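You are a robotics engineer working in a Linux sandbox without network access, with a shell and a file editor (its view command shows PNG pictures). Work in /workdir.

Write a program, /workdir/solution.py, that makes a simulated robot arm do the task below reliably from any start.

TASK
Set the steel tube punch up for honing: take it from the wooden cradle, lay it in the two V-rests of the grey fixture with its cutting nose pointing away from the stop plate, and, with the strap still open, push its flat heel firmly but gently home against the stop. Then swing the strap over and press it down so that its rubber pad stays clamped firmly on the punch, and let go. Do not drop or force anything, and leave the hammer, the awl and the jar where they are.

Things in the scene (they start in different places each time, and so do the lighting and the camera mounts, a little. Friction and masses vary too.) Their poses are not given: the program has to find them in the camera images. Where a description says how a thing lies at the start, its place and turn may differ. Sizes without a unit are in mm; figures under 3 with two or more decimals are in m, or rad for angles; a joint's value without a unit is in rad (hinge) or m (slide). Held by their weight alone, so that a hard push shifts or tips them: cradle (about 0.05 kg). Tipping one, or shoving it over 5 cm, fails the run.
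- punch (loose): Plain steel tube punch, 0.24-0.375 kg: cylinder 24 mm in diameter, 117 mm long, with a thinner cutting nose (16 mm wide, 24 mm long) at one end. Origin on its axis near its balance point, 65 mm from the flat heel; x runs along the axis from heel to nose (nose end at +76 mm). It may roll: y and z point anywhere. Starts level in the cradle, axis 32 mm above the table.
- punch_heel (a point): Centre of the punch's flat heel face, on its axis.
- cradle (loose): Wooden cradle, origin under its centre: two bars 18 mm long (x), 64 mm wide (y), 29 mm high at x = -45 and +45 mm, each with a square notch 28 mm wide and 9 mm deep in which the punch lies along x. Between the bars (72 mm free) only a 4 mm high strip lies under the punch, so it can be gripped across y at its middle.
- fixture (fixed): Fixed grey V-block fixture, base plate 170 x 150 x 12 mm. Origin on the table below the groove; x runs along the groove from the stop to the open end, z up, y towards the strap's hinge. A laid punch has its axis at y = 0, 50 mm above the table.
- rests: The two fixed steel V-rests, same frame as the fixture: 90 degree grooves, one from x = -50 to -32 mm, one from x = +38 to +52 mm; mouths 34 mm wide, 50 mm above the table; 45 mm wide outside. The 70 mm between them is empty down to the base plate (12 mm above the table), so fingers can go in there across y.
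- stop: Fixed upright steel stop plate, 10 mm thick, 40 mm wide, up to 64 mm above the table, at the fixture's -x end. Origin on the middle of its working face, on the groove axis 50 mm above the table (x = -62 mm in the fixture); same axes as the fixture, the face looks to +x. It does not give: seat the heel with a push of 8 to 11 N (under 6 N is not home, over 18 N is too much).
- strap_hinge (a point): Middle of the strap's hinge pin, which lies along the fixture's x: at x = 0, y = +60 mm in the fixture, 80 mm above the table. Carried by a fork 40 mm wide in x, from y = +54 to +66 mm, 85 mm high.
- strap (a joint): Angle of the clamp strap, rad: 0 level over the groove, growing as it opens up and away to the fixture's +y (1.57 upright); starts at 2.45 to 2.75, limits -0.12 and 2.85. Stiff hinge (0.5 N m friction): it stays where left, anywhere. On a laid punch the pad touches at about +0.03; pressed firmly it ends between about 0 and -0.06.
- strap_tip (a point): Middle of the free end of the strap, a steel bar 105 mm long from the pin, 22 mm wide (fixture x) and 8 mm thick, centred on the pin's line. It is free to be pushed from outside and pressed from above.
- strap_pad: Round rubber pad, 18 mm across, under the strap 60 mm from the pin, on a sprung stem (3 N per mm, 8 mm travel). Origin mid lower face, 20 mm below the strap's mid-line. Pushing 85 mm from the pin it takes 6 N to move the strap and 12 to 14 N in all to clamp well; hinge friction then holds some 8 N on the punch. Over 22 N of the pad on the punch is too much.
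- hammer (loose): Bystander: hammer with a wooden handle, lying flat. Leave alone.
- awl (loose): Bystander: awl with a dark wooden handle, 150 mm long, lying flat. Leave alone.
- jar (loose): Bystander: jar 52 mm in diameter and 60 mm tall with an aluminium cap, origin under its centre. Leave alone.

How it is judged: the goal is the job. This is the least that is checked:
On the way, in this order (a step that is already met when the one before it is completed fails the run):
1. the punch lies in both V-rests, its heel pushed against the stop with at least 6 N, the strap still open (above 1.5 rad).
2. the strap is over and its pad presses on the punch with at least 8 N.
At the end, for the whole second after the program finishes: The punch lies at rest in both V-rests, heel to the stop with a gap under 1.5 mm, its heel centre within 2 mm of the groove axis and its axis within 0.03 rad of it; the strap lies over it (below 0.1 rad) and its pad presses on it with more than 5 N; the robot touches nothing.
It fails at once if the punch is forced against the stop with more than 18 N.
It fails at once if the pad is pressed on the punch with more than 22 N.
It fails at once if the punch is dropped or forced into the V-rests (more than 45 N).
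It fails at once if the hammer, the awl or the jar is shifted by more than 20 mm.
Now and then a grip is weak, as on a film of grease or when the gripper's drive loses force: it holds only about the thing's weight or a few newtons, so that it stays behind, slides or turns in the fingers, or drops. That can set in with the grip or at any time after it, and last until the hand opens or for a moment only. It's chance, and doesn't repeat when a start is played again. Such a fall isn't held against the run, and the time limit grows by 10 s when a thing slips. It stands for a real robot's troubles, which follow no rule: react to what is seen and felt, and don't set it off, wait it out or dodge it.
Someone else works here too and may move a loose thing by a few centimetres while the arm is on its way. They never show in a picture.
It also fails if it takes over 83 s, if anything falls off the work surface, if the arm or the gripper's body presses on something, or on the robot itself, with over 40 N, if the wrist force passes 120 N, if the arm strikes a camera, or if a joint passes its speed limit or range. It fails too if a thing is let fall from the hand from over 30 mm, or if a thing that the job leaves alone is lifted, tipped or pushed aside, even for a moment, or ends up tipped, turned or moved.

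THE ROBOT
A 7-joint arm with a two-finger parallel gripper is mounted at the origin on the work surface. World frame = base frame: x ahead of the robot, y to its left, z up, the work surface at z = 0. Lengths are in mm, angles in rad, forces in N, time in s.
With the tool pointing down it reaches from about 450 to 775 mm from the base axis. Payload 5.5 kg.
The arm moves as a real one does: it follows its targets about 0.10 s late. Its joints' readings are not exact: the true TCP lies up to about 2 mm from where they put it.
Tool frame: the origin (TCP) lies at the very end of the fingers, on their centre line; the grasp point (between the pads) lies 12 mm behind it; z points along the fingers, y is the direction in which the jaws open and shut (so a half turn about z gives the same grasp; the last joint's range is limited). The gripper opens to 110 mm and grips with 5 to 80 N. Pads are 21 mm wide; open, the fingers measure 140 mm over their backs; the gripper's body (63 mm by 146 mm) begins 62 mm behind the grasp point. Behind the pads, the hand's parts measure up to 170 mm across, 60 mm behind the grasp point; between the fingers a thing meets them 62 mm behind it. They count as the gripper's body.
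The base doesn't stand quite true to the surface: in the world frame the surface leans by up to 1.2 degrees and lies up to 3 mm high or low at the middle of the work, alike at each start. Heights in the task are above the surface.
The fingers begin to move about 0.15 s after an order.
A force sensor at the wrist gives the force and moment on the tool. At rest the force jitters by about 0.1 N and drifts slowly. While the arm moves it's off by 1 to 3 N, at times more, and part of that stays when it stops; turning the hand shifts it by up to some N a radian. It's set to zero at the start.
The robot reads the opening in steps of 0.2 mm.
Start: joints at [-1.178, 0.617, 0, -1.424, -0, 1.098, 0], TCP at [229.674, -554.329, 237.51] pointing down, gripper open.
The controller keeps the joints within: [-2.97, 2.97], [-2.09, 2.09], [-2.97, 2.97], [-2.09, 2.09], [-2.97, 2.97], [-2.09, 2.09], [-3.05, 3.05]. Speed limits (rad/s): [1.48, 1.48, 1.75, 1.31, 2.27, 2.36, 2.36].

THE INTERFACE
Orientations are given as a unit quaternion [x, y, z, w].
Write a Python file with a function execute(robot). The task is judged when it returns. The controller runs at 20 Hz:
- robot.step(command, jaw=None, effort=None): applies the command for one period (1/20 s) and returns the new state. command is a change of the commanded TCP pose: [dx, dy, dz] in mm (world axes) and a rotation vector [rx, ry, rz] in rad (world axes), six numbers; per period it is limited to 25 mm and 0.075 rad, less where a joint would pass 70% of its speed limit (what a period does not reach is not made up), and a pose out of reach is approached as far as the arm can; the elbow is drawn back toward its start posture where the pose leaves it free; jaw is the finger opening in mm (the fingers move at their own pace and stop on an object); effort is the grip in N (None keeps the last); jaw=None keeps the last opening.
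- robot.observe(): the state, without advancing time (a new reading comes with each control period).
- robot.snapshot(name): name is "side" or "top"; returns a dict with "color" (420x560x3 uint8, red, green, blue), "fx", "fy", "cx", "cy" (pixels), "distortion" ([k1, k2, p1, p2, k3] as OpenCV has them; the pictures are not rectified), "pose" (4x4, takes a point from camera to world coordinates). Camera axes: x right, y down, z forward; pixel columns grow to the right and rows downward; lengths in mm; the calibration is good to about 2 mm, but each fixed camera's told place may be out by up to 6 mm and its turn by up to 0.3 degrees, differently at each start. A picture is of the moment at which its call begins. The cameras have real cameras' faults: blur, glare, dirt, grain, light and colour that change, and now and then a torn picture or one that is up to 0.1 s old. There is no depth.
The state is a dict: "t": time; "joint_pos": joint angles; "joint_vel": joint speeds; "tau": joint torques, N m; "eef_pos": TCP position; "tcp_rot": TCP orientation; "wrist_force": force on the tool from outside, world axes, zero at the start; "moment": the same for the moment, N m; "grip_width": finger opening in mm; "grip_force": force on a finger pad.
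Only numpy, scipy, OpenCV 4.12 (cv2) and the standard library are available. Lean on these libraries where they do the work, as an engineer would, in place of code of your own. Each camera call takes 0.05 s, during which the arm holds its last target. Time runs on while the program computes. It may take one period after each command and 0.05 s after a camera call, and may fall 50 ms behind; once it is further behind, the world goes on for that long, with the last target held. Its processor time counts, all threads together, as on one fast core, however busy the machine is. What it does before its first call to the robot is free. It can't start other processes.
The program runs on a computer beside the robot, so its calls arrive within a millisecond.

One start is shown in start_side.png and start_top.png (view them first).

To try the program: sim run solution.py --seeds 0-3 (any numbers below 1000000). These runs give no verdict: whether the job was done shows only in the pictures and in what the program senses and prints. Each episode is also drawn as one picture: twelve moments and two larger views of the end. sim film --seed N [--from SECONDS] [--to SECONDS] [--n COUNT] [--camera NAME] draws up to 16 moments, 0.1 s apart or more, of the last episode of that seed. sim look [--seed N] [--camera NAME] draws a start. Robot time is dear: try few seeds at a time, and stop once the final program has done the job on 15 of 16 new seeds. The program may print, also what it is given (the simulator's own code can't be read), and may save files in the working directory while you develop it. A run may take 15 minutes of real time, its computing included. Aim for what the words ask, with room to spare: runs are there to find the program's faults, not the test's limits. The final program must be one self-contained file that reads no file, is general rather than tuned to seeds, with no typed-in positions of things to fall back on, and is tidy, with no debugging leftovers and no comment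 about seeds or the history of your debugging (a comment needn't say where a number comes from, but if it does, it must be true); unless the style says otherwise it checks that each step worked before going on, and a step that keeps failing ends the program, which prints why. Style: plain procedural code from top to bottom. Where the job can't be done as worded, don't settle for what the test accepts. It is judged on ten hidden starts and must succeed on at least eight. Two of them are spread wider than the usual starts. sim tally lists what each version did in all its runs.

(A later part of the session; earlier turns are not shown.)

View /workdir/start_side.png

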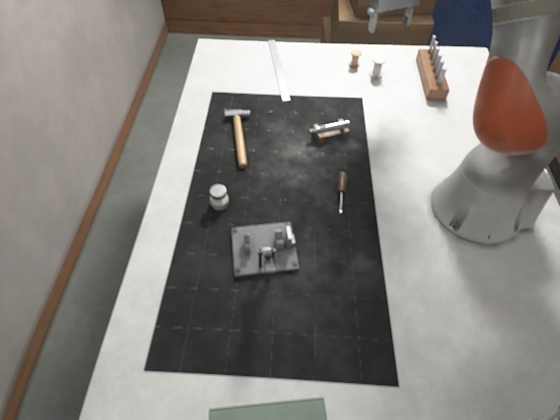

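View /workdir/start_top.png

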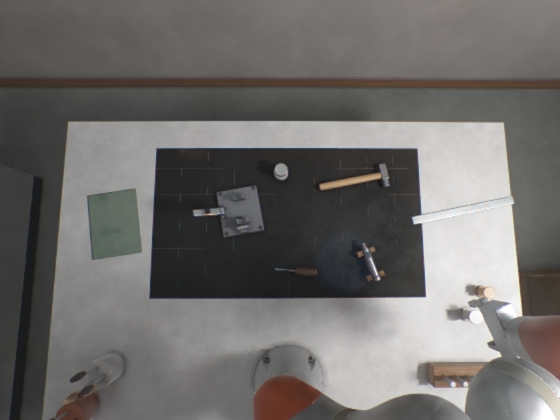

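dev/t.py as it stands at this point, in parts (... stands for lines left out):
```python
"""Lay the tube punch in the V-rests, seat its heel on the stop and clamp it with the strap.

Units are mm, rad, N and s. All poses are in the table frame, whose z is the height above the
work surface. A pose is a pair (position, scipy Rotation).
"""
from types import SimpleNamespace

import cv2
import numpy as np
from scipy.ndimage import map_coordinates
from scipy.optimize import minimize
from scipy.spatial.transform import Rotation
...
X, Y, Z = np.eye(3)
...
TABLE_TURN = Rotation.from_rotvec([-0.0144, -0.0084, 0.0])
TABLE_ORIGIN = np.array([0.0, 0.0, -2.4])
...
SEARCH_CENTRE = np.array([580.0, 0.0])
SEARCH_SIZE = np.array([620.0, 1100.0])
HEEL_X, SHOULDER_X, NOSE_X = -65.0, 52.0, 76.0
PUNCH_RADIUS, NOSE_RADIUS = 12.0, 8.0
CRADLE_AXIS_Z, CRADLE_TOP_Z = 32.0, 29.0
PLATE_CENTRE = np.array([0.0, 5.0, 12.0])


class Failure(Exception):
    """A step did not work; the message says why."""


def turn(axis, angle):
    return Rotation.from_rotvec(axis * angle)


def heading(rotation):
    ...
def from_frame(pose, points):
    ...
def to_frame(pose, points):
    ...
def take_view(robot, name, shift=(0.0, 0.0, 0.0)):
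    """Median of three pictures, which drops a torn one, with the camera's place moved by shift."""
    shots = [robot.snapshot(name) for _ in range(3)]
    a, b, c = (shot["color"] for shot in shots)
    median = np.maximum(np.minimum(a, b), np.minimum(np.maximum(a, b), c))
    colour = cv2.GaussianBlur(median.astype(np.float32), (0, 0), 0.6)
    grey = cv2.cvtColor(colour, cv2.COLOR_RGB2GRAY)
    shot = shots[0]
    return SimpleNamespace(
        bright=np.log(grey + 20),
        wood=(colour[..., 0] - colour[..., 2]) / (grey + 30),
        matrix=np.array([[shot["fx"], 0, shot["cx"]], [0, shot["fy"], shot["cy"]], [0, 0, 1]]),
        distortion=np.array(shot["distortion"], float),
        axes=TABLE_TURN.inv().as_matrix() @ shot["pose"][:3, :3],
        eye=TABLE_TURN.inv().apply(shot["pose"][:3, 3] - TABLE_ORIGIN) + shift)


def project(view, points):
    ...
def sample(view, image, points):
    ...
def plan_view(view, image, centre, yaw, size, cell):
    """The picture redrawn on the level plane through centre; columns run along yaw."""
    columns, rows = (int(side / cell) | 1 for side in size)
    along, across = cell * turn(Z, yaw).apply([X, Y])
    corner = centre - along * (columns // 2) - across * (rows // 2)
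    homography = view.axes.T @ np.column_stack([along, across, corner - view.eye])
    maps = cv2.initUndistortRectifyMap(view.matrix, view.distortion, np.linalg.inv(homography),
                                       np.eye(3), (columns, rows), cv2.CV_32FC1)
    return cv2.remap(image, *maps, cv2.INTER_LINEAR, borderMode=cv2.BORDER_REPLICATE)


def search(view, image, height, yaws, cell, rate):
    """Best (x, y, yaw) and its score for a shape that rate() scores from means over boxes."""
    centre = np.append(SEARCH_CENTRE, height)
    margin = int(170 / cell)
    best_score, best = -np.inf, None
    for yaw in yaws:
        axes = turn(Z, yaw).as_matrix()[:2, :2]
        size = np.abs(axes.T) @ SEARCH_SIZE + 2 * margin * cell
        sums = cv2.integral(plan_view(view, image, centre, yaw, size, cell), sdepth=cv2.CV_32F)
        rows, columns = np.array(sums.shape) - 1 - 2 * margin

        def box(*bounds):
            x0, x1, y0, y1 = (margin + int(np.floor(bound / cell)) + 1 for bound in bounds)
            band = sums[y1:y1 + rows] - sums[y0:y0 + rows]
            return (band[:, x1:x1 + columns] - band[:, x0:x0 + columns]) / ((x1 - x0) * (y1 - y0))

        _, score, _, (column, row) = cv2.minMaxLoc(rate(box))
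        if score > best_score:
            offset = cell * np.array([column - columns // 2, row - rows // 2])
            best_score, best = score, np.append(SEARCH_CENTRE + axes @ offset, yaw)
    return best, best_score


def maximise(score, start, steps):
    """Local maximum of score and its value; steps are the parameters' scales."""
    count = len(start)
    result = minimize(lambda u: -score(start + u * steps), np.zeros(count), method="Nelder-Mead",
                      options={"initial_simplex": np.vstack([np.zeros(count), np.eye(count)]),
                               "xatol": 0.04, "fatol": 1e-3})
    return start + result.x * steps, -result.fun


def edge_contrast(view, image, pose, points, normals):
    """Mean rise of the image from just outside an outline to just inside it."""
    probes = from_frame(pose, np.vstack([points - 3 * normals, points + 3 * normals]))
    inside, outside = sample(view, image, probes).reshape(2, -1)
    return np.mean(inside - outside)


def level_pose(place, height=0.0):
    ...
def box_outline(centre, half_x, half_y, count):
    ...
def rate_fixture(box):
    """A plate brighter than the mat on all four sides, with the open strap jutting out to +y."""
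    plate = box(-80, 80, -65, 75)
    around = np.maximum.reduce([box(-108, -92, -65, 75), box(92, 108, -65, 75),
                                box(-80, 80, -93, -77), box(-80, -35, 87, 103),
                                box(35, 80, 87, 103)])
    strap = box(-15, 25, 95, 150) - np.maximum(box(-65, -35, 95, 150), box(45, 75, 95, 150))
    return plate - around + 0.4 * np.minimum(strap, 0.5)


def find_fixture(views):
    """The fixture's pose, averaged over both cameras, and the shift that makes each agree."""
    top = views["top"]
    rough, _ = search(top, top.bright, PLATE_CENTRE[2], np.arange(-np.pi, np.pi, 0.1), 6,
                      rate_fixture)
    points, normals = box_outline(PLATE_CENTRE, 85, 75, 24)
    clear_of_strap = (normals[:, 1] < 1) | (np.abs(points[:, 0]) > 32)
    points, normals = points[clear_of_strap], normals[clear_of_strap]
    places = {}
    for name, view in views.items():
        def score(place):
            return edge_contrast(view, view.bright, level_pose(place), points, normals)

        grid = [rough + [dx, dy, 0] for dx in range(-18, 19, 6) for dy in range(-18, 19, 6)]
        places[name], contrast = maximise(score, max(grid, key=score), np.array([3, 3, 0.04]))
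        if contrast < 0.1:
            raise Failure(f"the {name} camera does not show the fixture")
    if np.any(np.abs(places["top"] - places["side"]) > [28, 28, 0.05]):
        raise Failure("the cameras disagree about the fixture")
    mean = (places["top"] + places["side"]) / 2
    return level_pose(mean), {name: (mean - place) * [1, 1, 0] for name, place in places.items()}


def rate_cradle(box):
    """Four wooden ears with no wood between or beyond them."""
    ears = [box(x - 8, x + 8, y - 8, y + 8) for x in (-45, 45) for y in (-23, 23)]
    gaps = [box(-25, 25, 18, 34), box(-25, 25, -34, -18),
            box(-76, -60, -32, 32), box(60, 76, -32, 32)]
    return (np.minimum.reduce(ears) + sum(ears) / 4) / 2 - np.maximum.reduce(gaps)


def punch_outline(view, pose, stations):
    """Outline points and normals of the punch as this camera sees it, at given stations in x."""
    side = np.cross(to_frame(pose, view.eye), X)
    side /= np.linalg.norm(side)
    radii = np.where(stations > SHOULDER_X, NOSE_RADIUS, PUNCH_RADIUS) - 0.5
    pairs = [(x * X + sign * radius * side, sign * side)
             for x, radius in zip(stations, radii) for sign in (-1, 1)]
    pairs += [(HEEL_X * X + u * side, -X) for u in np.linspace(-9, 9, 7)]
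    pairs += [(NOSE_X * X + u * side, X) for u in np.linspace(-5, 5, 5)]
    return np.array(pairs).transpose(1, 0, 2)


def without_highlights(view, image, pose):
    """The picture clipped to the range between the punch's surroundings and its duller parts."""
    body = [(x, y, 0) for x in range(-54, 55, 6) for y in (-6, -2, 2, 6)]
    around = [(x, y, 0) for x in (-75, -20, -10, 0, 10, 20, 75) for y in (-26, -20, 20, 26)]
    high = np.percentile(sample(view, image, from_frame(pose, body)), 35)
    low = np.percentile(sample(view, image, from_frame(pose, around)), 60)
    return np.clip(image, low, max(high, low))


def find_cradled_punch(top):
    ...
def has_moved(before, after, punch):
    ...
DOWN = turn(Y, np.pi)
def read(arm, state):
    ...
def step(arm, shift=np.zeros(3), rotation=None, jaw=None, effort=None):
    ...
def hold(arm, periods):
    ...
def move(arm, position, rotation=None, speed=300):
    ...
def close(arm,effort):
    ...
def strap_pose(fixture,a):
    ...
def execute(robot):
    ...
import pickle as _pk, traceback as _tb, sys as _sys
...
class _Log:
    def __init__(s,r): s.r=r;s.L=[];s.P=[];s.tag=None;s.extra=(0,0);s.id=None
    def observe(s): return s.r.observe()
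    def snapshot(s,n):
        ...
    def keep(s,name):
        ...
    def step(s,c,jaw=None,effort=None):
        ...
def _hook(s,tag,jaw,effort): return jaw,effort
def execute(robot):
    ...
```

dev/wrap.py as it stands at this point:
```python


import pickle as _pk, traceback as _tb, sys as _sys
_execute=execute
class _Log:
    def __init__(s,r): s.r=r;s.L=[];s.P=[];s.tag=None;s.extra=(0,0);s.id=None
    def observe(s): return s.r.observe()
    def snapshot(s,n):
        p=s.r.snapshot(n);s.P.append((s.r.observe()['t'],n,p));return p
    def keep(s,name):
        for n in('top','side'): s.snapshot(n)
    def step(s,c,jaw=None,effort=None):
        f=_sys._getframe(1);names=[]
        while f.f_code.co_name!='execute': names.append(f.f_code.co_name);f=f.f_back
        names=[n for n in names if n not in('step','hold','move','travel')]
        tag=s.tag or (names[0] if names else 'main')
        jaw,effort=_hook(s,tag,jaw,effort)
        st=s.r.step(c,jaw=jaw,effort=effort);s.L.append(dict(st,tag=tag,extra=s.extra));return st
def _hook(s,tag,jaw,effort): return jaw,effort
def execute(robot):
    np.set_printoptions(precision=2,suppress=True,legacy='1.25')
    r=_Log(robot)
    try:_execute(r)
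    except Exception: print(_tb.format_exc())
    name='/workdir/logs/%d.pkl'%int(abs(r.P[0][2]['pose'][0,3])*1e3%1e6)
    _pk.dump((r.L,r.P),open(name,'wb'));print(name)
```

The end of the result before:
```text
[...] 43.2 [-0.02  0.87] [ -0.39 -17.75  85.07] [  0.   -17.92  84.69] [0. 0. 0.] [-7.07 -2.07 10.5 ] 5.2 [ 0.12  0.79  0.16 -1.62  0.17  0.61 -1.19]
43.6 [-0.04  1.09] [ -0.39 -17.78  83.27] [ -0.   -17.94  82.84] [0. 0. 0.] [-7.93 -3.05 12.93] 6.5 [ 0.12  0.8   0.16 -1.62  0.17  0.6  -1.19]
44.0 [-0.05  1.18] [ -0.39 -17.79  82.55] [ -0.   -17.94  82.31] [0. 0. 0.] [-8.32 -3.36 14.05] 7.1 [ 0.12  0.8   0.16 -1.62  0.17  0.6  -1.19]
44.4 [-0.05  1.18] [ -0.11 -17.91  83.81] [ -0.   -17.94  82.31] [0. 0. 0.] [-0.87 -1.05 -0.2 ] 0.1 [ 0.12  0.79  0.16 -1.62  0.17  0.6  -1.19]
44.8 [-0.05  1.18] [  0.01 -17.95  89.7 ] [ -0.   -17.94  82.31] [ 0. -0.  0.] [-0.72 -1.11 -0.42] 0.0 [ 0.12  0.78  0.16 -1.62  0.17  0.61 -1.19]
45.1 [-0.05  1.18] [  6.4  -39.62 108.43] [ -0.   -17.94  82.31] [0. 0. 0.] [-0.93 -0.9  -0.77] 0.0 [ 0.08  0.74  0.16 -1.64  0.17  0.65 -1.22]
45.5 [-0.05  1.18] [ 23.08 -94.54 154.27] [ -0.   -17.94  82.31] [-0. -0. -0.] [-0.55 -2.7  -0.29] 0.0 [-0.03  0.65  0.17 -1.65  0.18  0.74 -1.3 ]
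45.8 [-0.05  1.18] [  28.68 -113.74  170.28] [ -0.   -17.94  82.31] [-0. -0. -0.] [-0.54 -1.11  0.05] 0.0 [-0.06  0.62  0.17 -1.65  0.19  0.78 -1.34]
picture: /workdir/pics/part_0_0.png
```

```bash
cd /workdir; cat > solution.py <<'E'
"""Lay the tube punch in the V-rests, seat its heel on the stop and clamp it with the strap.

The cameras find the fixture and the punch to a few millimetres; the wrist force does the rest.
Units are mm, rad, N and s. Everything is in the table frame, whose z is the height above the
work surface. A pose is a pair (position, scipy Rotation).
"""
from itertools import product
from types import SimpleNamespace

import cv2
import numpy as np
from scipy.ndimage import map_coordinates
from scipy.optimize import minimize
from scipy.spatial.transform import Rotation

cv2.setNumThreads(1)

X, Y, Z = np.eye(3)

# Lean and height of the work surface in the robot's base frame, measured by touch.
TABLE_TURN = Rotation.from_rotvec([-0.0144, -0.0084, 0.0])
TABLE_ORIGIN = np.array([0.0, 0.0, -2.4])

# The part of the table that is searched in the pictures.
SEARCH_CENTRE = np.array([580.0, 0.0])
SEARCH_SIZE = np.array([620.0, 1100.0])

# The punch and the cradle, in their own frames. Boxes are (x0, x1, y0, y1, top).
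HEEL_X, SHOULDER_X, NOSE_X = -65.0, 52.0, 76.0
PUNCH_RADIUS, NOSE_RADIUS = 12.0, 8.0
CRADLE_AXIS_Z, CRADLE_TOP_Z = 32.0, 29.0
CRADLE_BOXES = [(-54, -36, -32, 32, 29), (36, 54, -32, 32, 29), (-36, 36, -12, 12, 4)]

# The fixture, in its own frame.
PLATE_CENTRE = np.array([0.0, 5.0, 12.0])
GROOVE_Z, STOP_X = 50.0, -62.0
HINGE = np.array([0.0, 60.0, 80.0])
STRAP_LENGTH, STRAP_HALF_THICKNESS, PAD_ARM = 105.0, 4.0, 60.0
FIXTURE_BOXES = [(-85, 85, -70, 80, 12), (-50, -32, -22.5, 22.5, 50), (38, 52, -22.5, 22.5, 50),
                 (-85, -62, -20, 20, 64), (-20, 20, 54, 66, 85), (-11, 11, 66, 84, 105),
                 (-11, 11, 84, 162, 150)]

# The arm and the hand.
PERIOD = 0.05
DOWN = Rotation.from_rotvec(np.pi * Y)
GRASP_DEPTH = 12.0
FINGER_HALF_WIDTH, FINGER_THICKNESS, FINGER_LENGTH = 10.5, 15.0, 74.0
BODY_HALF_SIZE = (31.5, 73.0)
SHOULDER = np.array([0.0, 0.0, 360.0])
WRIST_TO_TCP, WRIST_REACH = 284.0, 765.0

# How the job is done.
ATTEMPTS = 4
CARRY_Z, CLEAR_Z = 76.0, 175.0  # fingertips over the jar and the stop; over the open strap
HEEL_GAP = 10.0                 # from the stop, when the punch is laid down
CARRY_GRIP, PUSH_GRIP, LIGHT_GRIP = 60.0, 25.0, 10.0
LAY_FORCE, STOP_FORCE, PAD_FORCE = 7.0, 9.5, 10.8
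PRESS_ARM = 88.0                # from the hinge pin to where the fingertips bear on the strap


class Failure(Exception):
    """A step did not work; the message says why."""


def turn(axis, angle):
    return Rotation.from_rotvec(axis * angle)


def wrap(angle):
    return (angle + np.pi) % (2 * np.pi) - np.pi


def bearing(vector):
    return np.arctan2(vector[1], vector[0])


def heading(rotation):
    return bearing(rotation.apply(X))


def at_height(position, height):
    return np.array([position[0], position[1], height])


def level_pose(place, height=0.0):
    """The pose for a place (x, y, yaw)."""
    return at_height(place, height), turn(Z, place[2])


def from_frame(pose, points):
    return pose[0] + pose[1].apply(points)


def to_frame(pose, points):
    return pose[1].apply(points - pose[0], inverse=True)


# ---------------------------------------------------------------------------------- pictures

def take_view(robot, name, shift=(0.0, 0.0, 0.0)):
    """Median of three pictures, which drops a torn one, with the camera's place moved by shift."""
    shots = [robot.snapshot(name) for _ in range(3)]
    a, b, c = (shot["color"] for shot in shots)
    median = np.maximum(np.minimum(a, b), np.minimum(np.maximum(a, b), c))
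    colour = cv2.GaussianBlur(median.astype(np.float32), (0, 0), 0.6)
    grey = cv2.cvtColor(colour, cv2.COLOR_RGB2GRAY)
    shot = shots[0]
    return SimpleNamespace(
        bright=np.log(grey + 20),
        wood=(colour[..., 0] - colour[..., 2]) / (grey + 30),
        matrix=np.array([[shot["fx"], 0, shot["cx"]], [0, shot["fy"], shot["cy"]], [0, 0, 1]]),
        distortion=np.array(shot["distortion"], float),
        axes=TABLE_TURN.inv().as_matrix() @ shot["pose"][:3, :3],
        eye=to_frame((TABLE_ORIGIN, TABLE_TURN), shot["pose"][:3, 3]) + shift)


def project(view, points):
    local = (points - view.eye) @ view.axes
    return cv2.projectPoints(local, np.zeros(3), np.zeros(3), view.matrix, view.distortion)[0][:, 0]


def sample(view, image, points):
    return map_coordinates(image, project(view, points).T[::-1], order=1, mode="nearest")


def plan_view(view, image, centre, yaw, size, cell):
    """The picture redrawn on the level plane through centre; columns run along yaw."""
    columns, rows = (int(side / cell) | 1 for side in size)
    along, across = cell * turn(Z, yaw).apply([X, Y])
    corner = centre - along * (columns // 2) - across * (rows // 2)
    homography = view.axes.T @ np.column_stack([along, across, corner - view.eye])
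    maps = cv2.initUndistortRectifyMap(view.matrix, view.distortion, np.linalg.inv(homography),
                                       np.eye(3), (columns, rows), cv2.CV_32FC1)
    return cv2.remap(image, *maps, cv2.INTER_LINEAR, borderMode=cv2.BORDER_REPLICATE)


def search(view, image, height, yaws, cell, rate):
    """Best (x, y, yaw) and its score for a shape that rate() scores from means over boxes."""
    centre = at_height(SEARCH_CENTRE, height)
    margin = int(170 / cell)
    best_score, best = -np.inf, None
    for yaw in yaws:
        axes = turn(Z, yaw).as_matrix()[:2, :2]
        size = np.abs(axes.T) @ SEARCH_SIZE + 2 * margin * cell
        sums = cv2.integral(plan_view(view, image, centre, yaw, size, cell), sdepth=cv2.CV_32F)
        rows, columns = np.array(sums.shape) - 1 - 2 * margin

        def box(*bounds):
            x0, x1, y0, y1 = (margin + int(np.floor(bound / cell)) + 1 for bound in bounds)
            band = sums[y1:y1 + rows] - sums[y0:y0 + rows]
            return (band[:, x1:x1 + columns] - band[:, x0:x0 + columns]) / ((x1 - x0) * (y1 - y0))

        _, score, _, (column, row) = cv2.minMaxLoc(rate(box))
        if score > best_score:
            offset = cell * np.array([column - columns // 2, row - rows // 2])
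            best_score, best = score, np.append(SEARCH_CENTRE + axes @ offset, yaw)
    return best, best_score


def maximise(score, start, steps):
    """Local maximum of score and its value; steps are the parameters' scales."""
    count = len(start)
    result = minimize(lambda u: -score(start + u * steps), np.zeros(count), method="Nelder-Mead",
                      options={"initial_simplex": np.vstack([np.zeros(count), np.eye(count)]),
                               "xatol": 0.05, "fatol": 1e-3, "maxfev": 200})
    return start + result.x * steps, -result.fun


def edge_contrast(view, image, pose, points, normals):
    """Mean rise of the image from just outside an outline to just inside it."""
    probes = from_frame(pose, np.vstack([points - 3 * normals, points + 3 * normals]))
    inside, outside = sample(view, image, probes).reshape(2, -1)
    return np.mean(inside - outside)


# ---------------------------------------------------------------------------- finding things

def rate_fixture(box):
    """A plate brighter than the mat on all four sides, with the open strap jutting out to +y."""
    plate = box(-80, 80, -65, 75)
    around = np.maximum.reduce([box(-108, -92, -65, 75), box(92, 108, -65, 75),
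                                box(-80, 80, -93, -77), box(-80, -35, 87, 103),
                                box(35, 80, 87, 103)])
    strap = box(-15, 25, 95, 150) - np.maximum(box(-65, -35, 95, 150), box(45, 75, 95, 150))
    return plate - around + 0.4 * np.minimum(strap, 0.5)


def plate_outline():
    """Points on the base plate's top edge that the strap does not hide, and their normals."""
    pairs = [(PLATE_CENTRE + normal * out + tangent * half * u, normal)
             for normal, tangent, out, half in [(X, Y, 85, 75), (-X, Y, 85, 75),
                                                (Y, X, 75, 85), (-Y, X, 75, 85)]
             for u in np.linspace(-0.85, 0.85, 24) if normal[1] < 1 or abs(half * u) > 32]
    return np.array(pairs).transpose(1, 0, 2)


def find_fixture(views):
    """The fixture's pose, averaged over both cameras, and the shift that makes each agree."""
    top = views["top"]
    rough, _ = search(top, top.bright, PLATE_CENTRE[2], np.arange(-np.pi, np.pi, 0.1), 6,
                      rate_fixture)
    outline = plate_outline()
    places = {}
    for name, view in views.items():
        def score(place):
            return edge_contrast(view, view.bright, level_pose(place), *outline)

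        grid = [rough + [dx, dy, 0] for dx, dy in product(range(-18, 19, 6), repeat=2)]
        places[name], contrast = maximise(score, max(grid, key=score), np.array([3, 3, 0.04]))
        if contrast < 0.1:
            raise Failure(f"the {name} camera does not show the fixture")
    if np.any(np.abs(places["top"] - places["side"]) > [28, 28, 0.05]):
        raise Failure("the cameras disagree about the fixture")
    mean = (places["top"] + places["side"]) / 2
    return level_pose(mean), {name: at_height(mean - place, 0) for name, place in places.items()}


def rate_cradle(box):
    """Four wooden ears with no wood between or beyond them."""
    ears = [box(x - 8, x + 8, y - 8, y + 8) for x, y in product((-45, 45), (-23, 23))]
    gaps = [box(-25, 25, 18, 34), box(-25, 25, -34, -18),
            box(-76, -60, -32, 32), box(60, 76, -32, 32)]
    return (np.minimum.reduce(ears) + sum(ears) / 4) / 2 - np.maximum.reduce(gaps)


def find_cradle(top):
    """The cradle's place (x, y, yaw up to a half turn), or None."""
    rough, score = search(top, top.wood, CRADLE_TOP_Z, np.arange(0, np.pi, 0.1), 4, rate_cradle)
    if score < 0.08:
        return None
    spread = range(-8, 9, 4)
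    ears = np.array([(x + dx, y + dy, CRADLE_TOP_Z)
                     for x, y, dx, dy in product((-45, 45), (-23, 23), spread, spread)])
    return maximise(lambda place: sample(top, top.wood, from_frame(level_pose(place), ears)).mean(),
                    rough, np.array([2, 2, 0.04]))[0]


def punch_outline(view, pose, stations):
    """Outline points and normals of the punch as this camera sees it, at given stations in x."""
    side = np.cross(to_frame(pose, view.eye), X)
    side /= np.linalg.norm(side)
    radii = np.where(stations > SHOULDER_X, NOSE_RADIUS, PUNCH_RADIUS) - 0.5
    pairs = [(x * X + sign * radius * side, sign * side)
             for x, radius in zip(stations, radii) for sign in (-1, 1)]
    pairs += [(HEEL_X * X + u * side, -X) for u in np.linspace(-9, 9, 7)]
    pairs += [(NOSE_X * X + u * side, X) for u in np.linspace(-5, 5, 5)]
    return np.array(pairs).transpose(1, 0, 2)


def without_highlights(view, image, pose):
    """The picture clipped to the range between the punch's surroundings and its duller parts."""
    body = list(product(range(-54, 55, 6), (-6, -2, 2, 6), [0]))
    around = list(product((-75, -20, -10, 0, 10, 20, 75), (-26, -20, 20, 26), [0]))
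    high = np.percentile(sample(view, image, from_frame(pose, body)), 35)
    low = np.percentile(sample(view, image, from_frame(pose, around)), 60)
    return np.clip(image, low, max(high, low))


def find_cradled_punch(top, cradle):
    """The punch's pose if it lies in the cradle's notches, else None."""
    image = without_highlights(top, top.bright, level_pose(cradle, CRADLE_AXIS_Z))
    clear_of_bars = np.array([-63, -61, -59, -57, -24, -12, 0, 12, 24, 62, 65, 68, 71, 74])
    fits = []
    for flip in (0, np.pi):
        pose = level_pose(cradle + [0, 0, flip], CRADLE_AXIS_Z)
        points, normals = punch_outline(top, pose, clear_of_bars)
        for slide, aside in product(range(-16, 17), (-2, 0, 2)):
            contrast = edge_contrast(top, image, pose, points + [slide, aside, 0], normals)
            fits.append((contrast, (from_frame(pose, slide * X), pose[1])))
    contrast, pose = max(fits, key=lambda fit: fit[0])
    ends = np.array([-61, -59, 68, 72])[:, None] * X
    middle = np.arange(-24, 13, 6)[:, None] * X
    filled = [(sample(top, image, from_frame(pose, part)).mean() - image.min())
              / (np.ptp(image) + 1e-6) for part in (ends[:2], middle, ends[2:])]
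    print("DBG cradled", contrast, filled)
    return pose if contrast > 0.1 and min(filled) > 0.4 else None


def empty_scene(view, punch):
    """The view's brightness with the punch and its cradle painted out."""
    corners = from_frame(punch, list(product((-80, 90), (-42, 42), (-CRADLE_AXIS_Z, 16))))
    mask = np.zeros(view.bright.shape, np.uint8)
    cv2.fillConvexPoly(mask, cv2.convexHull(project(view, corners).round().astype(np.int32)), 1)
    rim = cv2.dilate(mask, np.ones((7, 7), np.uint8)) > mask
    return np.where(mask, np.median(view.bright[rim]), view.bright)


def new_steel(view, empty):
    """How much each pixel differs from the empty scene, leaving out wood and broad light changes."""
    def local(image):
        small = cv2.resize(image, None, fx=1 / 8, fy=1 / 8, interpolation=cv2.INTER_AREA)
        return image - cv2.resize(cv2.medianBlur(small, 5), image.shape[::-1])

    change = local(view.bright - empty)
    not_wood = np.clip((0.26 - local(view.wood)) / 0.14, 0, 1)
    return np.clip(np.maximum(change, -0.5 * change), 0, 0.5) * not_wood


def rate_punch(box):
    """A bar filled along its whole length, with nothing beside it."""
    parts = [box(x, x + 32, -8, 8) for x in (-64, -32, 0, 32)]
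    beside = box(-64, 64, 18, 30) + box(-64, 64, -30, -18)
    return (np.minimum.reduce(parts) + sum(parts) / 4 - beside) / 2


def find_fallen_punch(views, empty):
    """The pose of a punch that lies anywhere, level or not, fitted in both cameras."""
    images = {name: new_steel(view, empty[name]) for name, view in views.items()}
    top = views["top"]
    rough, found = search(top, images["top"], GROOVE_Z / 2, np.arange(0, np.pi, 0.08), 4, rate_punch)
    if found < 0.05:
        raise Failure("the punch is nowhere to be seen")
    ray = (top.eye - at_height(rough, GROOVE_Z / 2)) / (top.eye[2] - GROOVE_Z / 2)
    stations = np.array([-63, -60, -57, -54, *range(-48, 49, 12), 62, 65, 68, 71, 74])

    def pose_of(values):
        x, y, z, yaw, pitch = values
        return at_height((x, y), GROOVE_Z / 2) + ray * (z - GROOVE_Z / 2), \
            Rotation.from_euler("ZY", [yaw, pitch])

    fits = []
    for yaw in (rough[2], rough[2] + np.pi):
        x, y = rough[:2] - (HEEL_X + NOSE_X) / 2 * np.array([np.cos(yaw), np.sin(yaw)])
        outlines = {name: punch_outline(view, level_pose((x, y, yaw)), stations)
                    for name, view in views.items()}

        def score(values):
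            pose = pose_of(values)
            return sum(edge_contrast(view, images[name], pose, *outlines[name])
                       for name, view in views.items())

        grid = [np.array([x, y, z, yaw, pitch])
                for z, pitch in product(range(12, 67, 6), np.linspace(-0.5, 0.5, 9))]
        fits.append(maximise(score, max(grid, key=score), np.array([4, 4, 4, 0.05, 0.06])))
    print("DBG fallen", found, fits)
    return pose_of(max(fits, key=lambda fit: fit[1])[0])


def has_moved(before, after, punch):
    """Whether the punch in one camera's later view is off its place in the earlier one."""
    centre, yaw, cell = punch[0], heading(punch[1]), 2.0
    match = 0
    for old, new, weight in [(before.bright, after.bright, 0.7), (before.wood, after.wood, 0.3)]:
        patch = plan_view(before, old, centre, yaw, (170, 76), cell)
        field = plan_view(after, new, centre, yaw, (250, 156), cell)
        match = match + weight * cv2.matchTemplate(field, patch, cv2.TM_CCOEFF_NORMED)
    _, likeness, _, peak = cv2.minMaxLoc(match)
    shift = cell * np.linalg.norm(np.array(peak) - np.array(match.shape[::-1]) // 2)
    print("DBG moved", likeness, shift)
    return likeness < 0.45 or shift > 4


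# ------------------------------------------------------------------------------------ motion

def read(arm, state):
    """Store the robot's readings in the table frame."""
    arm.tcp = to_frame((TABLE_ORIGIN, TABLE_TURN), np.array(state["eef_pos"]))
    arm.attitude = TABLE_TURN.inv() * Rotation.from_quat(state["tcp_rot"])
    arm.force = TABLE_TURN.apply(np.array(state["wrist_force"]), inverse=True)
    arm.last_joint = state["joint_pos"][-1]
    arm.width = state["grip_width"]


def step(arm, shift=(0.0, 0.0, 0.0), rotation=None, jaw=None, effort=None):
    """One control period; arm.position and arm.rotation follow the commanded pose."""
    rotation = arm.rotation if rotation is None else rotation
    spin = (rotation * arm.rotation.inv()).as_rotvec()
    arm.position, arm.rotation = arm.position + shift, rotation
    read(arm, arm.robot.step(TABLE_TURN.apply([shift, spin]).ravel(), jaw=jaw, effort=effort))


def hold(arm, periods, jaw=None, effort=None):
    """Stand still; returns the wrist force averaged over the last periods."""
    forces = []
    for _ in range(periods):
        step(arm, jaw=jaw, effort=effort)
        forces.append(arm.force)
    return np.mean(forces[-3:], axis=0)


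def move(arm, position, rotation=None, speed=400.0, watch=None):
    """Move smoothly on an arc about the base, turning the way that the last joint has room for."""
    start, start_rotation, zero = arm.position, arm.rotation, arm.force
    rotation = start_rotation if rotation is None else rotation
    sweep = bearing(position) - bearing(start)
    chord = turn(Z, -sweep).apply(position) - start
    unturned = arm.last_joint + sweep
    yaw = unturned - wrap(unturned - heading(rotation) + heading(start_rotation))
    tilt = (turn(Z, -yaw) * rotation * start_rotation.inv()).as_rotvec()
    distance = np.linalg.norm(position - start)
    duration = max(1.5 * distance / speed, np.sqrt(distance / 200), 1.7 * abs(sweep),
                   1.2 * np.hypot(yaw, np.linalg.norm(tilt)), 1.1 * abs(sweep - yaw))
    for u in np.linspace(0, 1, int(duration / PERIOD) + 2)[1:]:
        u = u * u * (3 - 2 * u)
        step(arm, turn(Z, u * sweep).apply(start + u * chord) - arm.position,
             turn(Z, u * yaw) * Rotation.from_rotvec(u * tilt) * start_rotation)
        if np.linalg.norm(arm.force - zero) > 20:
            raise Failure("the hand met something on its way")
        if watch:
            watch(arm)


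def travel(arm, position, rotation=None, speed=400.0, watch=None):
    """A long move that makes sure of arriving: the controller drops what a period cannot reach."""
    rotation = arm.rotation if rotation is None else rotation
    for _ in range(3):
        move(arm, position, rotation, speed, watch)
        hold(arm, 5)
        arm.position, arm.rotation = arm.tcp, arm.attitude
        if (np.linalg.norm(position - arm.tcp) < 0.7
                and (rotation * arm.attitude.inv()).magnitude() < 0.005):
            return
    raise Failure("the arm cannot reach its goal")


def descend(arm, height, speed):
    """Go down to height; returns False, having backed off, if something is touched first."""
    zero = hold(arm, 4)
    while arm.position[2] > height + 1e-6:
        step(arm, -Z * min(speed * PERIOD, arm.position[2] - height))
        if np.linalg.norm(arm.force - zero) > 4:
            step(arm, arm.tcp + 2 * Z - arm.position)
            return False
    return True


def holds_punch(arm):
    return abs(arm.width - 2 * PUNCH_RADIUS) < 2.5


def check_grip(arm):
    if not holds_punch(arm):
        raise Failure("the punch slipped out of the fingers")


def grip(arm, effort):
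    """Close on the punch, giving way to the finger that touches first; returns the force zero."""
    zero = hold(arm, 4)
    across = arm.rotation.apply(Y)
    for jaw in np.arange(arm.width, 18, -1.4):
        push = (arm.force - zero) @ across
        give = 0.7 * np.sign(push) if abs(push) > 0.7 and arm.width > 25.5 else 0
        step(arm, give * across, jaw=jaw, effort=5)
    hold(arm, 2)
    hold(arm, 6, jaw=0, effort=effort)
    if not holds_punch(arm):
        raise Failure(f"the fingers closed to {arm.width:.0f} mm, not on the punch")
    return zero


def let_go_and_rise(arm):
    """After a failed step: set down whatever is held, open the hand and rise clear."""
    hold(arm, 4)
    if arm.width > 2 * NOSE_RADIUS - 3 and arm.width < 2 * PUNCH_RADIUS + 2.5:
        step(arm, 1.5 * Z)
        descend(arm, 4, 20)
        hold(arm, 8, jaw=36)
    arm.position, arm.rotation = arm.tcp, arm.attitude
    move(arm, at_height(arm.position, max(arm.position[2], CLEAR_Z)))


# ------------------------------------------------------------------------ taking up the punch

def floor_under(points, obstacles, margin=3.0):
    """Height of what stands under each point; obstacles are (pose, boxes) pairs."""
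    floor = np.zeros(len(points))
    for pose, boxes in obstacles:
        x, y, _ = to_frame(pose, points).T
        for x0, x1, y0, y1, top in boxes:
            over = (x > x0 - margin) & (x < x1 + margin) & (y > y0 - margin) & (y < y1 + margin)
            floor[over] = np.maximum(floor[over], top)
    return floor


def lowest_tcp(position, rotation, opening, obstacles):
    """The least height at position to which the open hand can come down."""
    fingers = product(np.linspace(-1, 1, 4) * FINGER_HALF_WIDTH,
                      np.outer([-1, 1], opening / 2 + np.linspace(0, FINGER_THICKNESS, 3)).ravel(),
                      [0])
    body = product(*(np.linspace(-half, half, 13) for half in BODY_HALF_SIZE), [-FINGER_LENGTH])
    points = from_frame((at_height(position, 0), rotation), [*fingers, *body])
    return np.max(floor_under(points, obstacles) - points[:, 2]) + 3


def plan_grasp(punch, fixture, obstacles):
    """Where along the punch, how wide and how deep to grip it.

    A punch that lies against something is first swept clear between the open fingers.
    """
    yaw = heading(punch[1])
    half_turn = min((0, np.pi), key=lambda half: max(
        abs(wrap(bearing(pose[0]) - heading(pose[1]) - half)) for pose in (punch, fixture)))
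    hand = turn(Z, half_turn) * DOWN
    rotation = punch[1] * hand
    plans = []
    for station, opening, sweep in product((0, -7, 7, -14, -21, -28), (56, 44, 36), (0, -24, 24)):
        on_axis = from_frame(punch, station * X)
        entry = on_axis + rotation.apply(GRASP_DEPTH * Z)
        final = entry + turn(Z, yaw).apply(sweep * Y)
        ideal = entry[2]
        entry[2], final[2] = (max(ideal, lowest_tcp(place, rotation, opening, obstacles))
                              for place in (entry, final))
        if entry[2] < on_axis[2] + 7 and final[2] < min(on_axis[2] - 3, entry[2] + 0.1):
            cost = final[2] - ideal + 0.15 * abs(station) + 0.1 * (56 - opening) + 0.4 * abs(sweep)
            plans.append(SimpleNamespace(cost=cost, station=station, opening=opening, entry=entry,
                                         final=final, rotation=rotation, hand=hand))
    if not plans:
        raise Failure("the punch lies where the fingers cannot get at it")
    return min(plans, key=lambda plan: plan.cost)


def take_punch(arm, punch, grasp):
    """From above the punch: go down around it, grip it and check that its weight comes along."""
    move(arm, at_height(grasp.entry, grasp.entry[2] + 30))
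    if not descend(arm, grasp.entry[2], 16) and arm.tcp[2] > grasp.entry[2] + 7:
        raise Failure("a finger landed on something beside the punch")
    if np.linalg.norm(grasp.final - grasp.entry) > 1:
        move(arm, at_height(grasp.final, arm.position[2]), speed=25)
        descend(arm, grasp.final[2], 10)
    zero = grip(arm, CARRY_GRIP)
    move(arm, arm.position + 16 * Z, speed=40, watch=check_grip)
    weight = (zero - hold(arm, 5))[2]
    print("DBG weight", weight, arm.width)
    check_grip(arm)
    if weight < 1.2:
        raise Failure("the punch stayed behind")


# ----------------------------------------------------------------------- laying and seating it

def carry(arm, fixture, grasp):
    """Bring the punch over the rests, low unless it has to pass the hinge or the strap."""
    rotation = fixture[1] * grasp.hand
    swing = (rotation * arm.rotation.inv()).magnitude()
    low = to_frame(fixture, arm.position)[1] + NOSE_X * swing < 30 and arm.position[2] < CARRY_Z
    height = CARRY_Z if low else CLEAR_Z
    over = from_frame(fixture, (STOP_X + HEEL_GAP - HEEL_X + grasp.station) * X)
    move(arm, at_height(arm.position, height), watch=check_grip)
    travel(arm, at_height(over, height), rotation, speed=300, watch=check_grip)
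    if not low:
        move(arm, at_height(over, CARRY_Z), watch=check_grip)


def lay(arm, fixture):
    """Lower the punch, following the V flanks by feel, until the rests bear it; then let go.

    Returns the fixture's pose with its groove moved to where it was felt.
    """
    zero = hold(arm, 4)
    effort, steady = CARRY_GRIP, 0
    for _ in range(300):
        _, side, up = fixture[1].apply(arm.force - zero, inverse=True)
        _, y, z = to_frame(fixture, arm.tcp)
        depth = GROOVE_Z - GRASP_DEPTH - z
        check_grip(arm)
        if abs(y) > 20 or depth > 16:
            raise Failure("the punch missed the rests")
        if up > 2.5:
            effort = LIGHT_GRIP  # lets a punch that has turned in the fingers turn back
        steady = steady + 1 if up > LAY_FORCE - 1.5 and abs(side) < 0.8 else 0
        if steady > 4:
            break
        fall = 0.8 if depth < -14 and up < 1.5 else np.clip(0.04 * (LAY_FORCE - up), -0.5, 0.28)
        slide = np.clip(0.04 * side, -0.3, 0.3) if up > 1 else 0
        step(arm, fixture[1].apply([0, slide, -fall]), effort=effort)
    else:
        raise Failure("the punch does not settle in the rests")
    print("DBG lay", to_frame(fixture, arm.tcp))
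    if depth < -13:
        raise Failure("the punch came down on top of something")
    hold(arm, 8, jaw=36)
    return from_frame(fixture, y * Y), fixture[1]


def push_home(arm, fixture):
    """Push the gripped punch along the groove until the stop takes STOP_FORCE; False if it slips."""
    zero = grip(arm, PUSH_GRIP)
    history, friction = [], 0.0
    while to_frame(fixture, arm.tcp)[0] > -13:
        back, side, up = fixture[1].apply(arm.force - zero, inverse=True)
        history.append(back)
        sliding = [force for force in history[5:-4] if force < 3.5]
        if len(sliding) > 8:
            friction = np.median(sliding)
        missing = STOP_FORCE + 0.7 * friction - back
        if missing < 0.3:
            held = fixture[1].apply(hold(arm, 6) - zero, inverse=True)[0]
            print("DBG push", to_frame(fixture, arm.tcp), friction, back, held, side, up)
            return held - friction > 7.5
        if sum(force > 4 for force in history) > 60:
            break
        step(arm, fixture[1].apply([-min(0.02 * missing + 0.01, 0.16), 0.01 * side, 0.01 * up]))
    return False


def seat(arm, fixture):
    """Seat the heel of the laid punch on the stop and leave the open hand above it."""
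    for _ in range(ATTEMPTS):
        move(arm, from_frame(fixture, [13, 0, GROOVE_Z - GRASP_DEPTH]), speed=50)
        home = push_home(arm, fixture)
        hold(arm, 7, jaw=36)
        if home:
            move(arm, at_height(arm.position, CLEAR_Z))
            return
        print("The heel is not home; taking a fresh grip.")
    raise Failure("the heel cannot be pushed home")


# ------------------------------------------------------------------------- closing the strap

def strap_hand_pose(fixture, angle):
    """Pose of the shut hand when it bears on the strap at this angle, and the lever from the pin.

    While the strap leans back, its end rides on the side of the fingers. Past that the fingertips'
    front edge bears on its back, the hand tipping forward so that no other edge touches.
    """
    lean = np.interp(angle, [0.2, 1.6], [-0.26, 0.35])
    along, outward = turn(X, -angle).apply([-Y, Z])
    parallel = np.pi / 2 + lean
    if angle > parallel:
        lever = STRAP_LENGTH * along + STRAP_HALF_THICKNESS * outward
        overlap = np.interp(angle, [parallel, 2.9], [STRAP_LENGTH - PRESS_ARM, 30])
    else:
        lever = PRESS_ARM * along + STRAP_HALF_THICKNESS * outward
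        overlap = 0
    contact = from_frame(fixture, HINGE + lever)
    leaning = fixture[1] * turn(X, -lean)

    # Where the arm is short of reach, the hand also leans toward the base, about the pushing face.
    slants = np.linspace(0, 0.8, 17)
    toward_base = -np.sign(leaning.apply(X) @ contact)
    ups = leaning.apply(np.column_stack([toward_base * np.sin(slants), 0 * slants, np.cos(slants)]))
    reach = np.linalg.norm(contact + (WRIST_TO_TCP - overlap) * ups - SHOULDER, axis=1)
    slant = toward_base * np.interp(-WRIST_REACH, -np.minimum.accumulate(reach), slants)
    leaning = leaning * turn(Y, slant)

    quarter = np.copysign(np.pi / 2, wrap(bearing(fixture[0]) - heading(fixture[1])))
    position = contact + leaning.apply([0, FINGER_HALF_WIDTH, -overlap])
    return position, leaning * turn(Z, quarter) * DOWN, lever


def close_strap(arm, fixture):
    """Swing the strap over from behind and press until the pad takes PAD_FORCE."""
    angle = 2.92
    position, rotation, _ = strap_hand_pose(fixture, angle)
    step(arm, jaw=0, effort=PUSH_GRIP)
    travel(arm, at_height(position, CLEAR_Z + 10), rotation)
    move(arm, at_height(position, position[2] + 35), speed=150)
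    move(arm, position, speed=60)
    zero = hold(arm, 5)

    give, torques, free_torques = 0.0, [], []
    while True:
        angle -= np.interp(angle, [0.09, 0.35, 2.3, 2.4], [0.003, 0.028, 0.028, 0.014])
        position, rotation, lever = strap_hand_pose(fixture, angle)
        step(arm, position + fixture[1].apply(give * X) - arm.position, rotation)
        force = fixture[1].apply(arm.force - zero, inverse=True)
        give += 0.012 * force[0]
        torques.append(np.cross(force, lever)[0])
        arm.robot.extra = (angle, torques[-1] / 1000)  # DBG
        if np.linalg.norm(force) > 24:
            raise Failure("the strap jams")
        if angle > 0.075:
            free_torques = torques[-8:]
            continue
        if np.median(free_torques) < 150:
            raise Failure("the strap did not come along")
        pad = (np.mean(torques[-2:]) - np.median(free_torques)) / PAD_ARM
        if pad > PAD_FORCE - 1:
            break
        if angle < -0.115:
            raise Failure("the pad finds no punch to press on")

    pressed = fixture[1].apply(hold(arm, 8) - zero, inverse=True)
    pad = (np.cross(pressed, lever)[0] - np.median(free_torques)) / PAD_ARM
    move(arm, arm.position + 7 * Z, speed=20)
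    released = fixture[1].apply(hold(arm, 3) - zero, inverse=True)
    print("DBG press", angle, np.median(free_torques), pad, pressed, released, give)
    if pad < 8.5 or pressed[2] - released[2] < 9:
        raise Failure("the strap does not stay clamped")
    move(arm, arm.position + 40 * Z)
    return pad


# ------------------------------------------------------------------------------------ the job

def survey(robot):
    """Find the fixture and the cradled punch in the untouched scene."""
    for _ in range(ATTEMPTS):
        try:
            views = {name: take_view(robot, name) for name in ("top", "side")}
            fixture, shifts = find_fixture(views)
            for name, view in views.items():
                view.eye = view.eye + shifts[name]
            cradle = find_cradle(views["top"])
            punch = None if cradle is None else find_cradled_punch(views["top"], cradle)
            if punch is None:
                raise Failure("no punch is seen in the cradle")
            empty = {name: empty_scene(view, punch) for name, view in views.items()}
            return SimpleNamespace(fixture=fixture, shifts=shifts, empty=empty, views=views,
                                   cradle=cradle, punch=punch)
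        except Failure as failure:
            print(f"Looking again: {failure}.")
    raise Failure("the scene cannot be made out")


def look_again(robot, scene):
    """Update the scene with where the cradle and the punch are now."""
    scene.views = {name: take_view(robot, name, shift) for name, shift in scene.shifts.items()}
    cradle = find_cradle(scene.views["top"])
    punch = None
    if cradle is not None:
        scene.cradle = cradle
        punch = find_cradled_punch(scene.views["top"], cradle)
    scene.punch = punch or find_fallen_punch(scene.views, scene.empty)


def fetch_and_seat(arm, scene):
    """Take the punch from where it was seen and seat it; returns the fixture's pose as felt."""
    fixture, punch = scene.fixture, scene.punch
    obstacles = [(fixture, FIXTURE_BOXES), (level_pose(scene.cradle), CRADLE_BOXES)]
    grasp = plan_grasp(punch, fixture, obstacles)
    print("DBG plan", punch[0], punch[1].as_euler("ZYX"), grasp.station, grasp.opening, grasp.entry, grasp.final)
    hover = 100.0 if to_frame(fixture, punch[0])[1] < -100 else CLEAR_Z
    step(arm, jaw=grasp.opening)
    travel(arm, at_height(grasp.entry, hover), grasp.rotation)
    if has_moved(scene.views["side"], take_view(arm.robot, "side", scene.shifts["side"]), punch):
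        raise Failure("the punch has moved")
    take_punch(arm, punch, grasp)
    carry(arm, fixture, grasp)
    fixture = lay(arm, fixture)
    seat(arm, fixture)
    return fixture


def set_up_punch(arm, scene):
    """Get the punch seated, looking afresh from the start pose after each mishap."""
    lookout = arm.position, arm.rotation
    for attempt in range(ATTEMPTS + 1):
        try:
            if attempt:
                travel(arm, *lookout, speed=500)
                look_again(arm.robot, scene)
            return fetch_and_seat(arm, scene)
        except Failure as failure:
            print(f"Attempt {attempt + 1} at the punch: {failure}.")
            let_go_and_rise(arm)
    raise Failure("the punch could not be seated")


def clamp(arm, fixture):
    """Close the strap, starting over from behind it if that fails; returns the pad's force."""
    for attempt in range(2):
        try:
            return close_strap(arm, fixture)
        except Failure as failure:
            print(f"Attempt {attempt + 1} at the strap: {failure}.")
            move(arm, at_height(arm.position, CLEAR_Z + 30))
    raise Failure("the strap could not be clamped")


def execute(robot):
    arm = SimpleNamespace(robot=robot)
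    read(arm, robot.observe())
    arm.position, arm.rotation = arm.tcp, arm.attitude
    try:
        scene = survey(robot)
        print("DBG fixture", scene.fixture[0], heading(scene.fixture[1]), scene.shifts["top"])
        fixture = set_up_punch(arm, scene)
        pad = clamp(arm, fixture)
    except Failure as failure:
        print(f"Stopped: {failure}.")
        return
    print(f"Done: the punch is home and the pad was pressed on it with about {pad:.0f} N.")
E
sed -i "s/names=\[n for n in names if n not in('step','hold','move','travel')\]/names=[n for n in names if n not in('step','hold','move','travel','descend')]/; s/    except Exception: print(_tb.format_exc())/    except Exception: print(_tb.format_exc())\n    r.keep('end')/" dev/wrap.py
cat solution.py dev/wrap.py > dev/t.py; sim run dev/t.py --seeds 1-4
```

```text
seed 1: ran (48.93 s, 0.78 s of it while the program computed)
  peaks (forces smoothed over 0.04 s; joint_speed as a share of its limit): {'wrist_N': 47.51, 'joint_speed': 0.35}
  printed:
    DBG cradled 0.34117442 [0.99995697, 0.9999975, 0.98984057]
    DBG fixture [634.07 208.07   0.  ] 0.27064587066284196 [ 1.7  -3.64  0.  ]
    DBG plan [ 491.2  -330.84   32.  ] [-0.11  0.    0.  ] 0 56 [ 491.2  -330.84   20.  ] [ 491.2  -330.84   20.  ]
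    DBG moved 0.9964314699172974 0.0
    DBG weight 3.1925062687530965 23.040000000000003
    DBG lay [13.08 -6.72 37.95]
    The heel is not home; taking a fresh grip.
    The heel is not home; taking a fresh grip.
    DBG push [12.98 -0.1  38.17] 0.0 9.30395588848632 9.461046393991934 -0.46448709690957524 -3.1585164973897393
    Attempt 1 at the strap: the hand met something on its way.
    Stopped: the hand met something on its way.
    /workdir/logs/402215.pkl
seed 2: ran (30.03 s, 0.63 s of it while the program computed)
  peaks (forces smoothed over 0.04 s; joint_speed as a share of its limit): {'wrist_N': 38.85, 'joint_speed': 0.45}
  printed:
    DBG cradled 0.58975065 [0.9734423, 0.999986, 0.9976034]
    DBG fixture [563.16 150.09   0.  ] -0.24361763967457292 [1.21 3.66 0.  ]
    DBG plan [ 609.77 -166.3    32.  ] [-0.43  0.    0.  ] 0 56 [ 609.77 -166.3    20.  ] [ 609.77 -166.3    20.  ]
    DBG moved 0.9799957871437073 0.0
    DBG weight 3.1373093341617833 23.040000000000003
    DBG lay [13.03 -6.78 34.18]
    DBG push [ 2.7  -0.02 38.11] 1.1168307606470353 10.085683928477811 10.288611701322596 -0.19236100800852046 -1.3763763756275245
    Attempt 1 at the strap: the hand met something on its way.
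    Stopped: the hand met something on its way.
    /workdir/logs/413604.pkl
seed 3: ran (38.34 s, 0.64 s of it while the program computed)
  peaks (forces smoothed over 0.04 s; joint_speed as a share of its limit): {'wrist_N': 12.55, 'joint_speed': 0.4}
  printed:
    DBG cradled 0.36691946 [0.99999833, 0.9995723, 0.9908524]
    DBG fixture [616.8  153.14   0.  ] 0.04931761995986647 [0.01 1.8  0.  ]
    DBG plan [ 533.27 -194.03   32.  ] [-0.44  0.    0.  ] 0 56 [ 533.27 -194.03   20.  ] [ 533.27 -194.03   20.  ]
    DBG moved 0.9956777095794678 0.0
    DBG weight 3.349978447826012 23.040000000000003
    DBG lay [13.13  2.59 37.96]
    DBG push [ 6.28 -0.02 38.13] 1.1785547685496884 10.091871324400612 10.101829913326474 -0.07660243371955129 -2.029625961662145
    DBG press -0.0384768905164523 423.2561429291834 11.277067861899953 [-1.25  1.98 12.47] [-0.2  -0.03 -0.06] -1.2779824530634816
    Done: the punch is home and the pad was pressed on it with about 11 N.
    /workdir/logs/426626.pkl
seed 4: ran (39.48 s, 0.62 s of it while the program computed)
  peaks (forces smoothed over 0.04 s; joint_speed as a share of its limit): {'wrist_N': 12.23, 'joint_speed': 0.55}
  printed:
    DBG cradled 0.37973946 [0.9910878, 0.9999992, 0.79811]
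    DBG fixture [548.29 243.63   0.  ] -0.25198445863626806 [1.82 2.38 0.  ]
    DBG plan [ 556.87 -146.02   32.  ] [-0.06  0.    0.  ] 0 56 [ 556.87 -146.02   20.  ] [ 556.87 -146.02   20.  ]
    DBG moved 0.9863690137863159 0.0
    DBG weight 3.1668533275889366 23.040000000000003
    DBG lay [13.02 -0.46 37.96]
    DBG push [ 1.82  0.05 38.12] 1.1312117467256515 10.076357342490683 10.306967030638075 -0.20339972214242047 -1.2851866426026648
    DBG press -0.035476890516452295 407.8812351508561 10.749652782821205 [-1.11  1.3  11.94] [ 0.13  0.05 -0.19] -1.5021578268519038
    Done: the punch is home and the pad was pressed on it with about 11 N.
    /workdir/logs/403244.pkl
seed 1 drawn, picture: /workdir/pics/film_26_1.png
seed 2 drawn, picture: /workdir/pics/film_26_2.png
seed 3 drawn, picture: /workdir/pics/film_26_3.png
seed 4 drawn, picture: /workdir/pics/film_26_4.png
4 run
```

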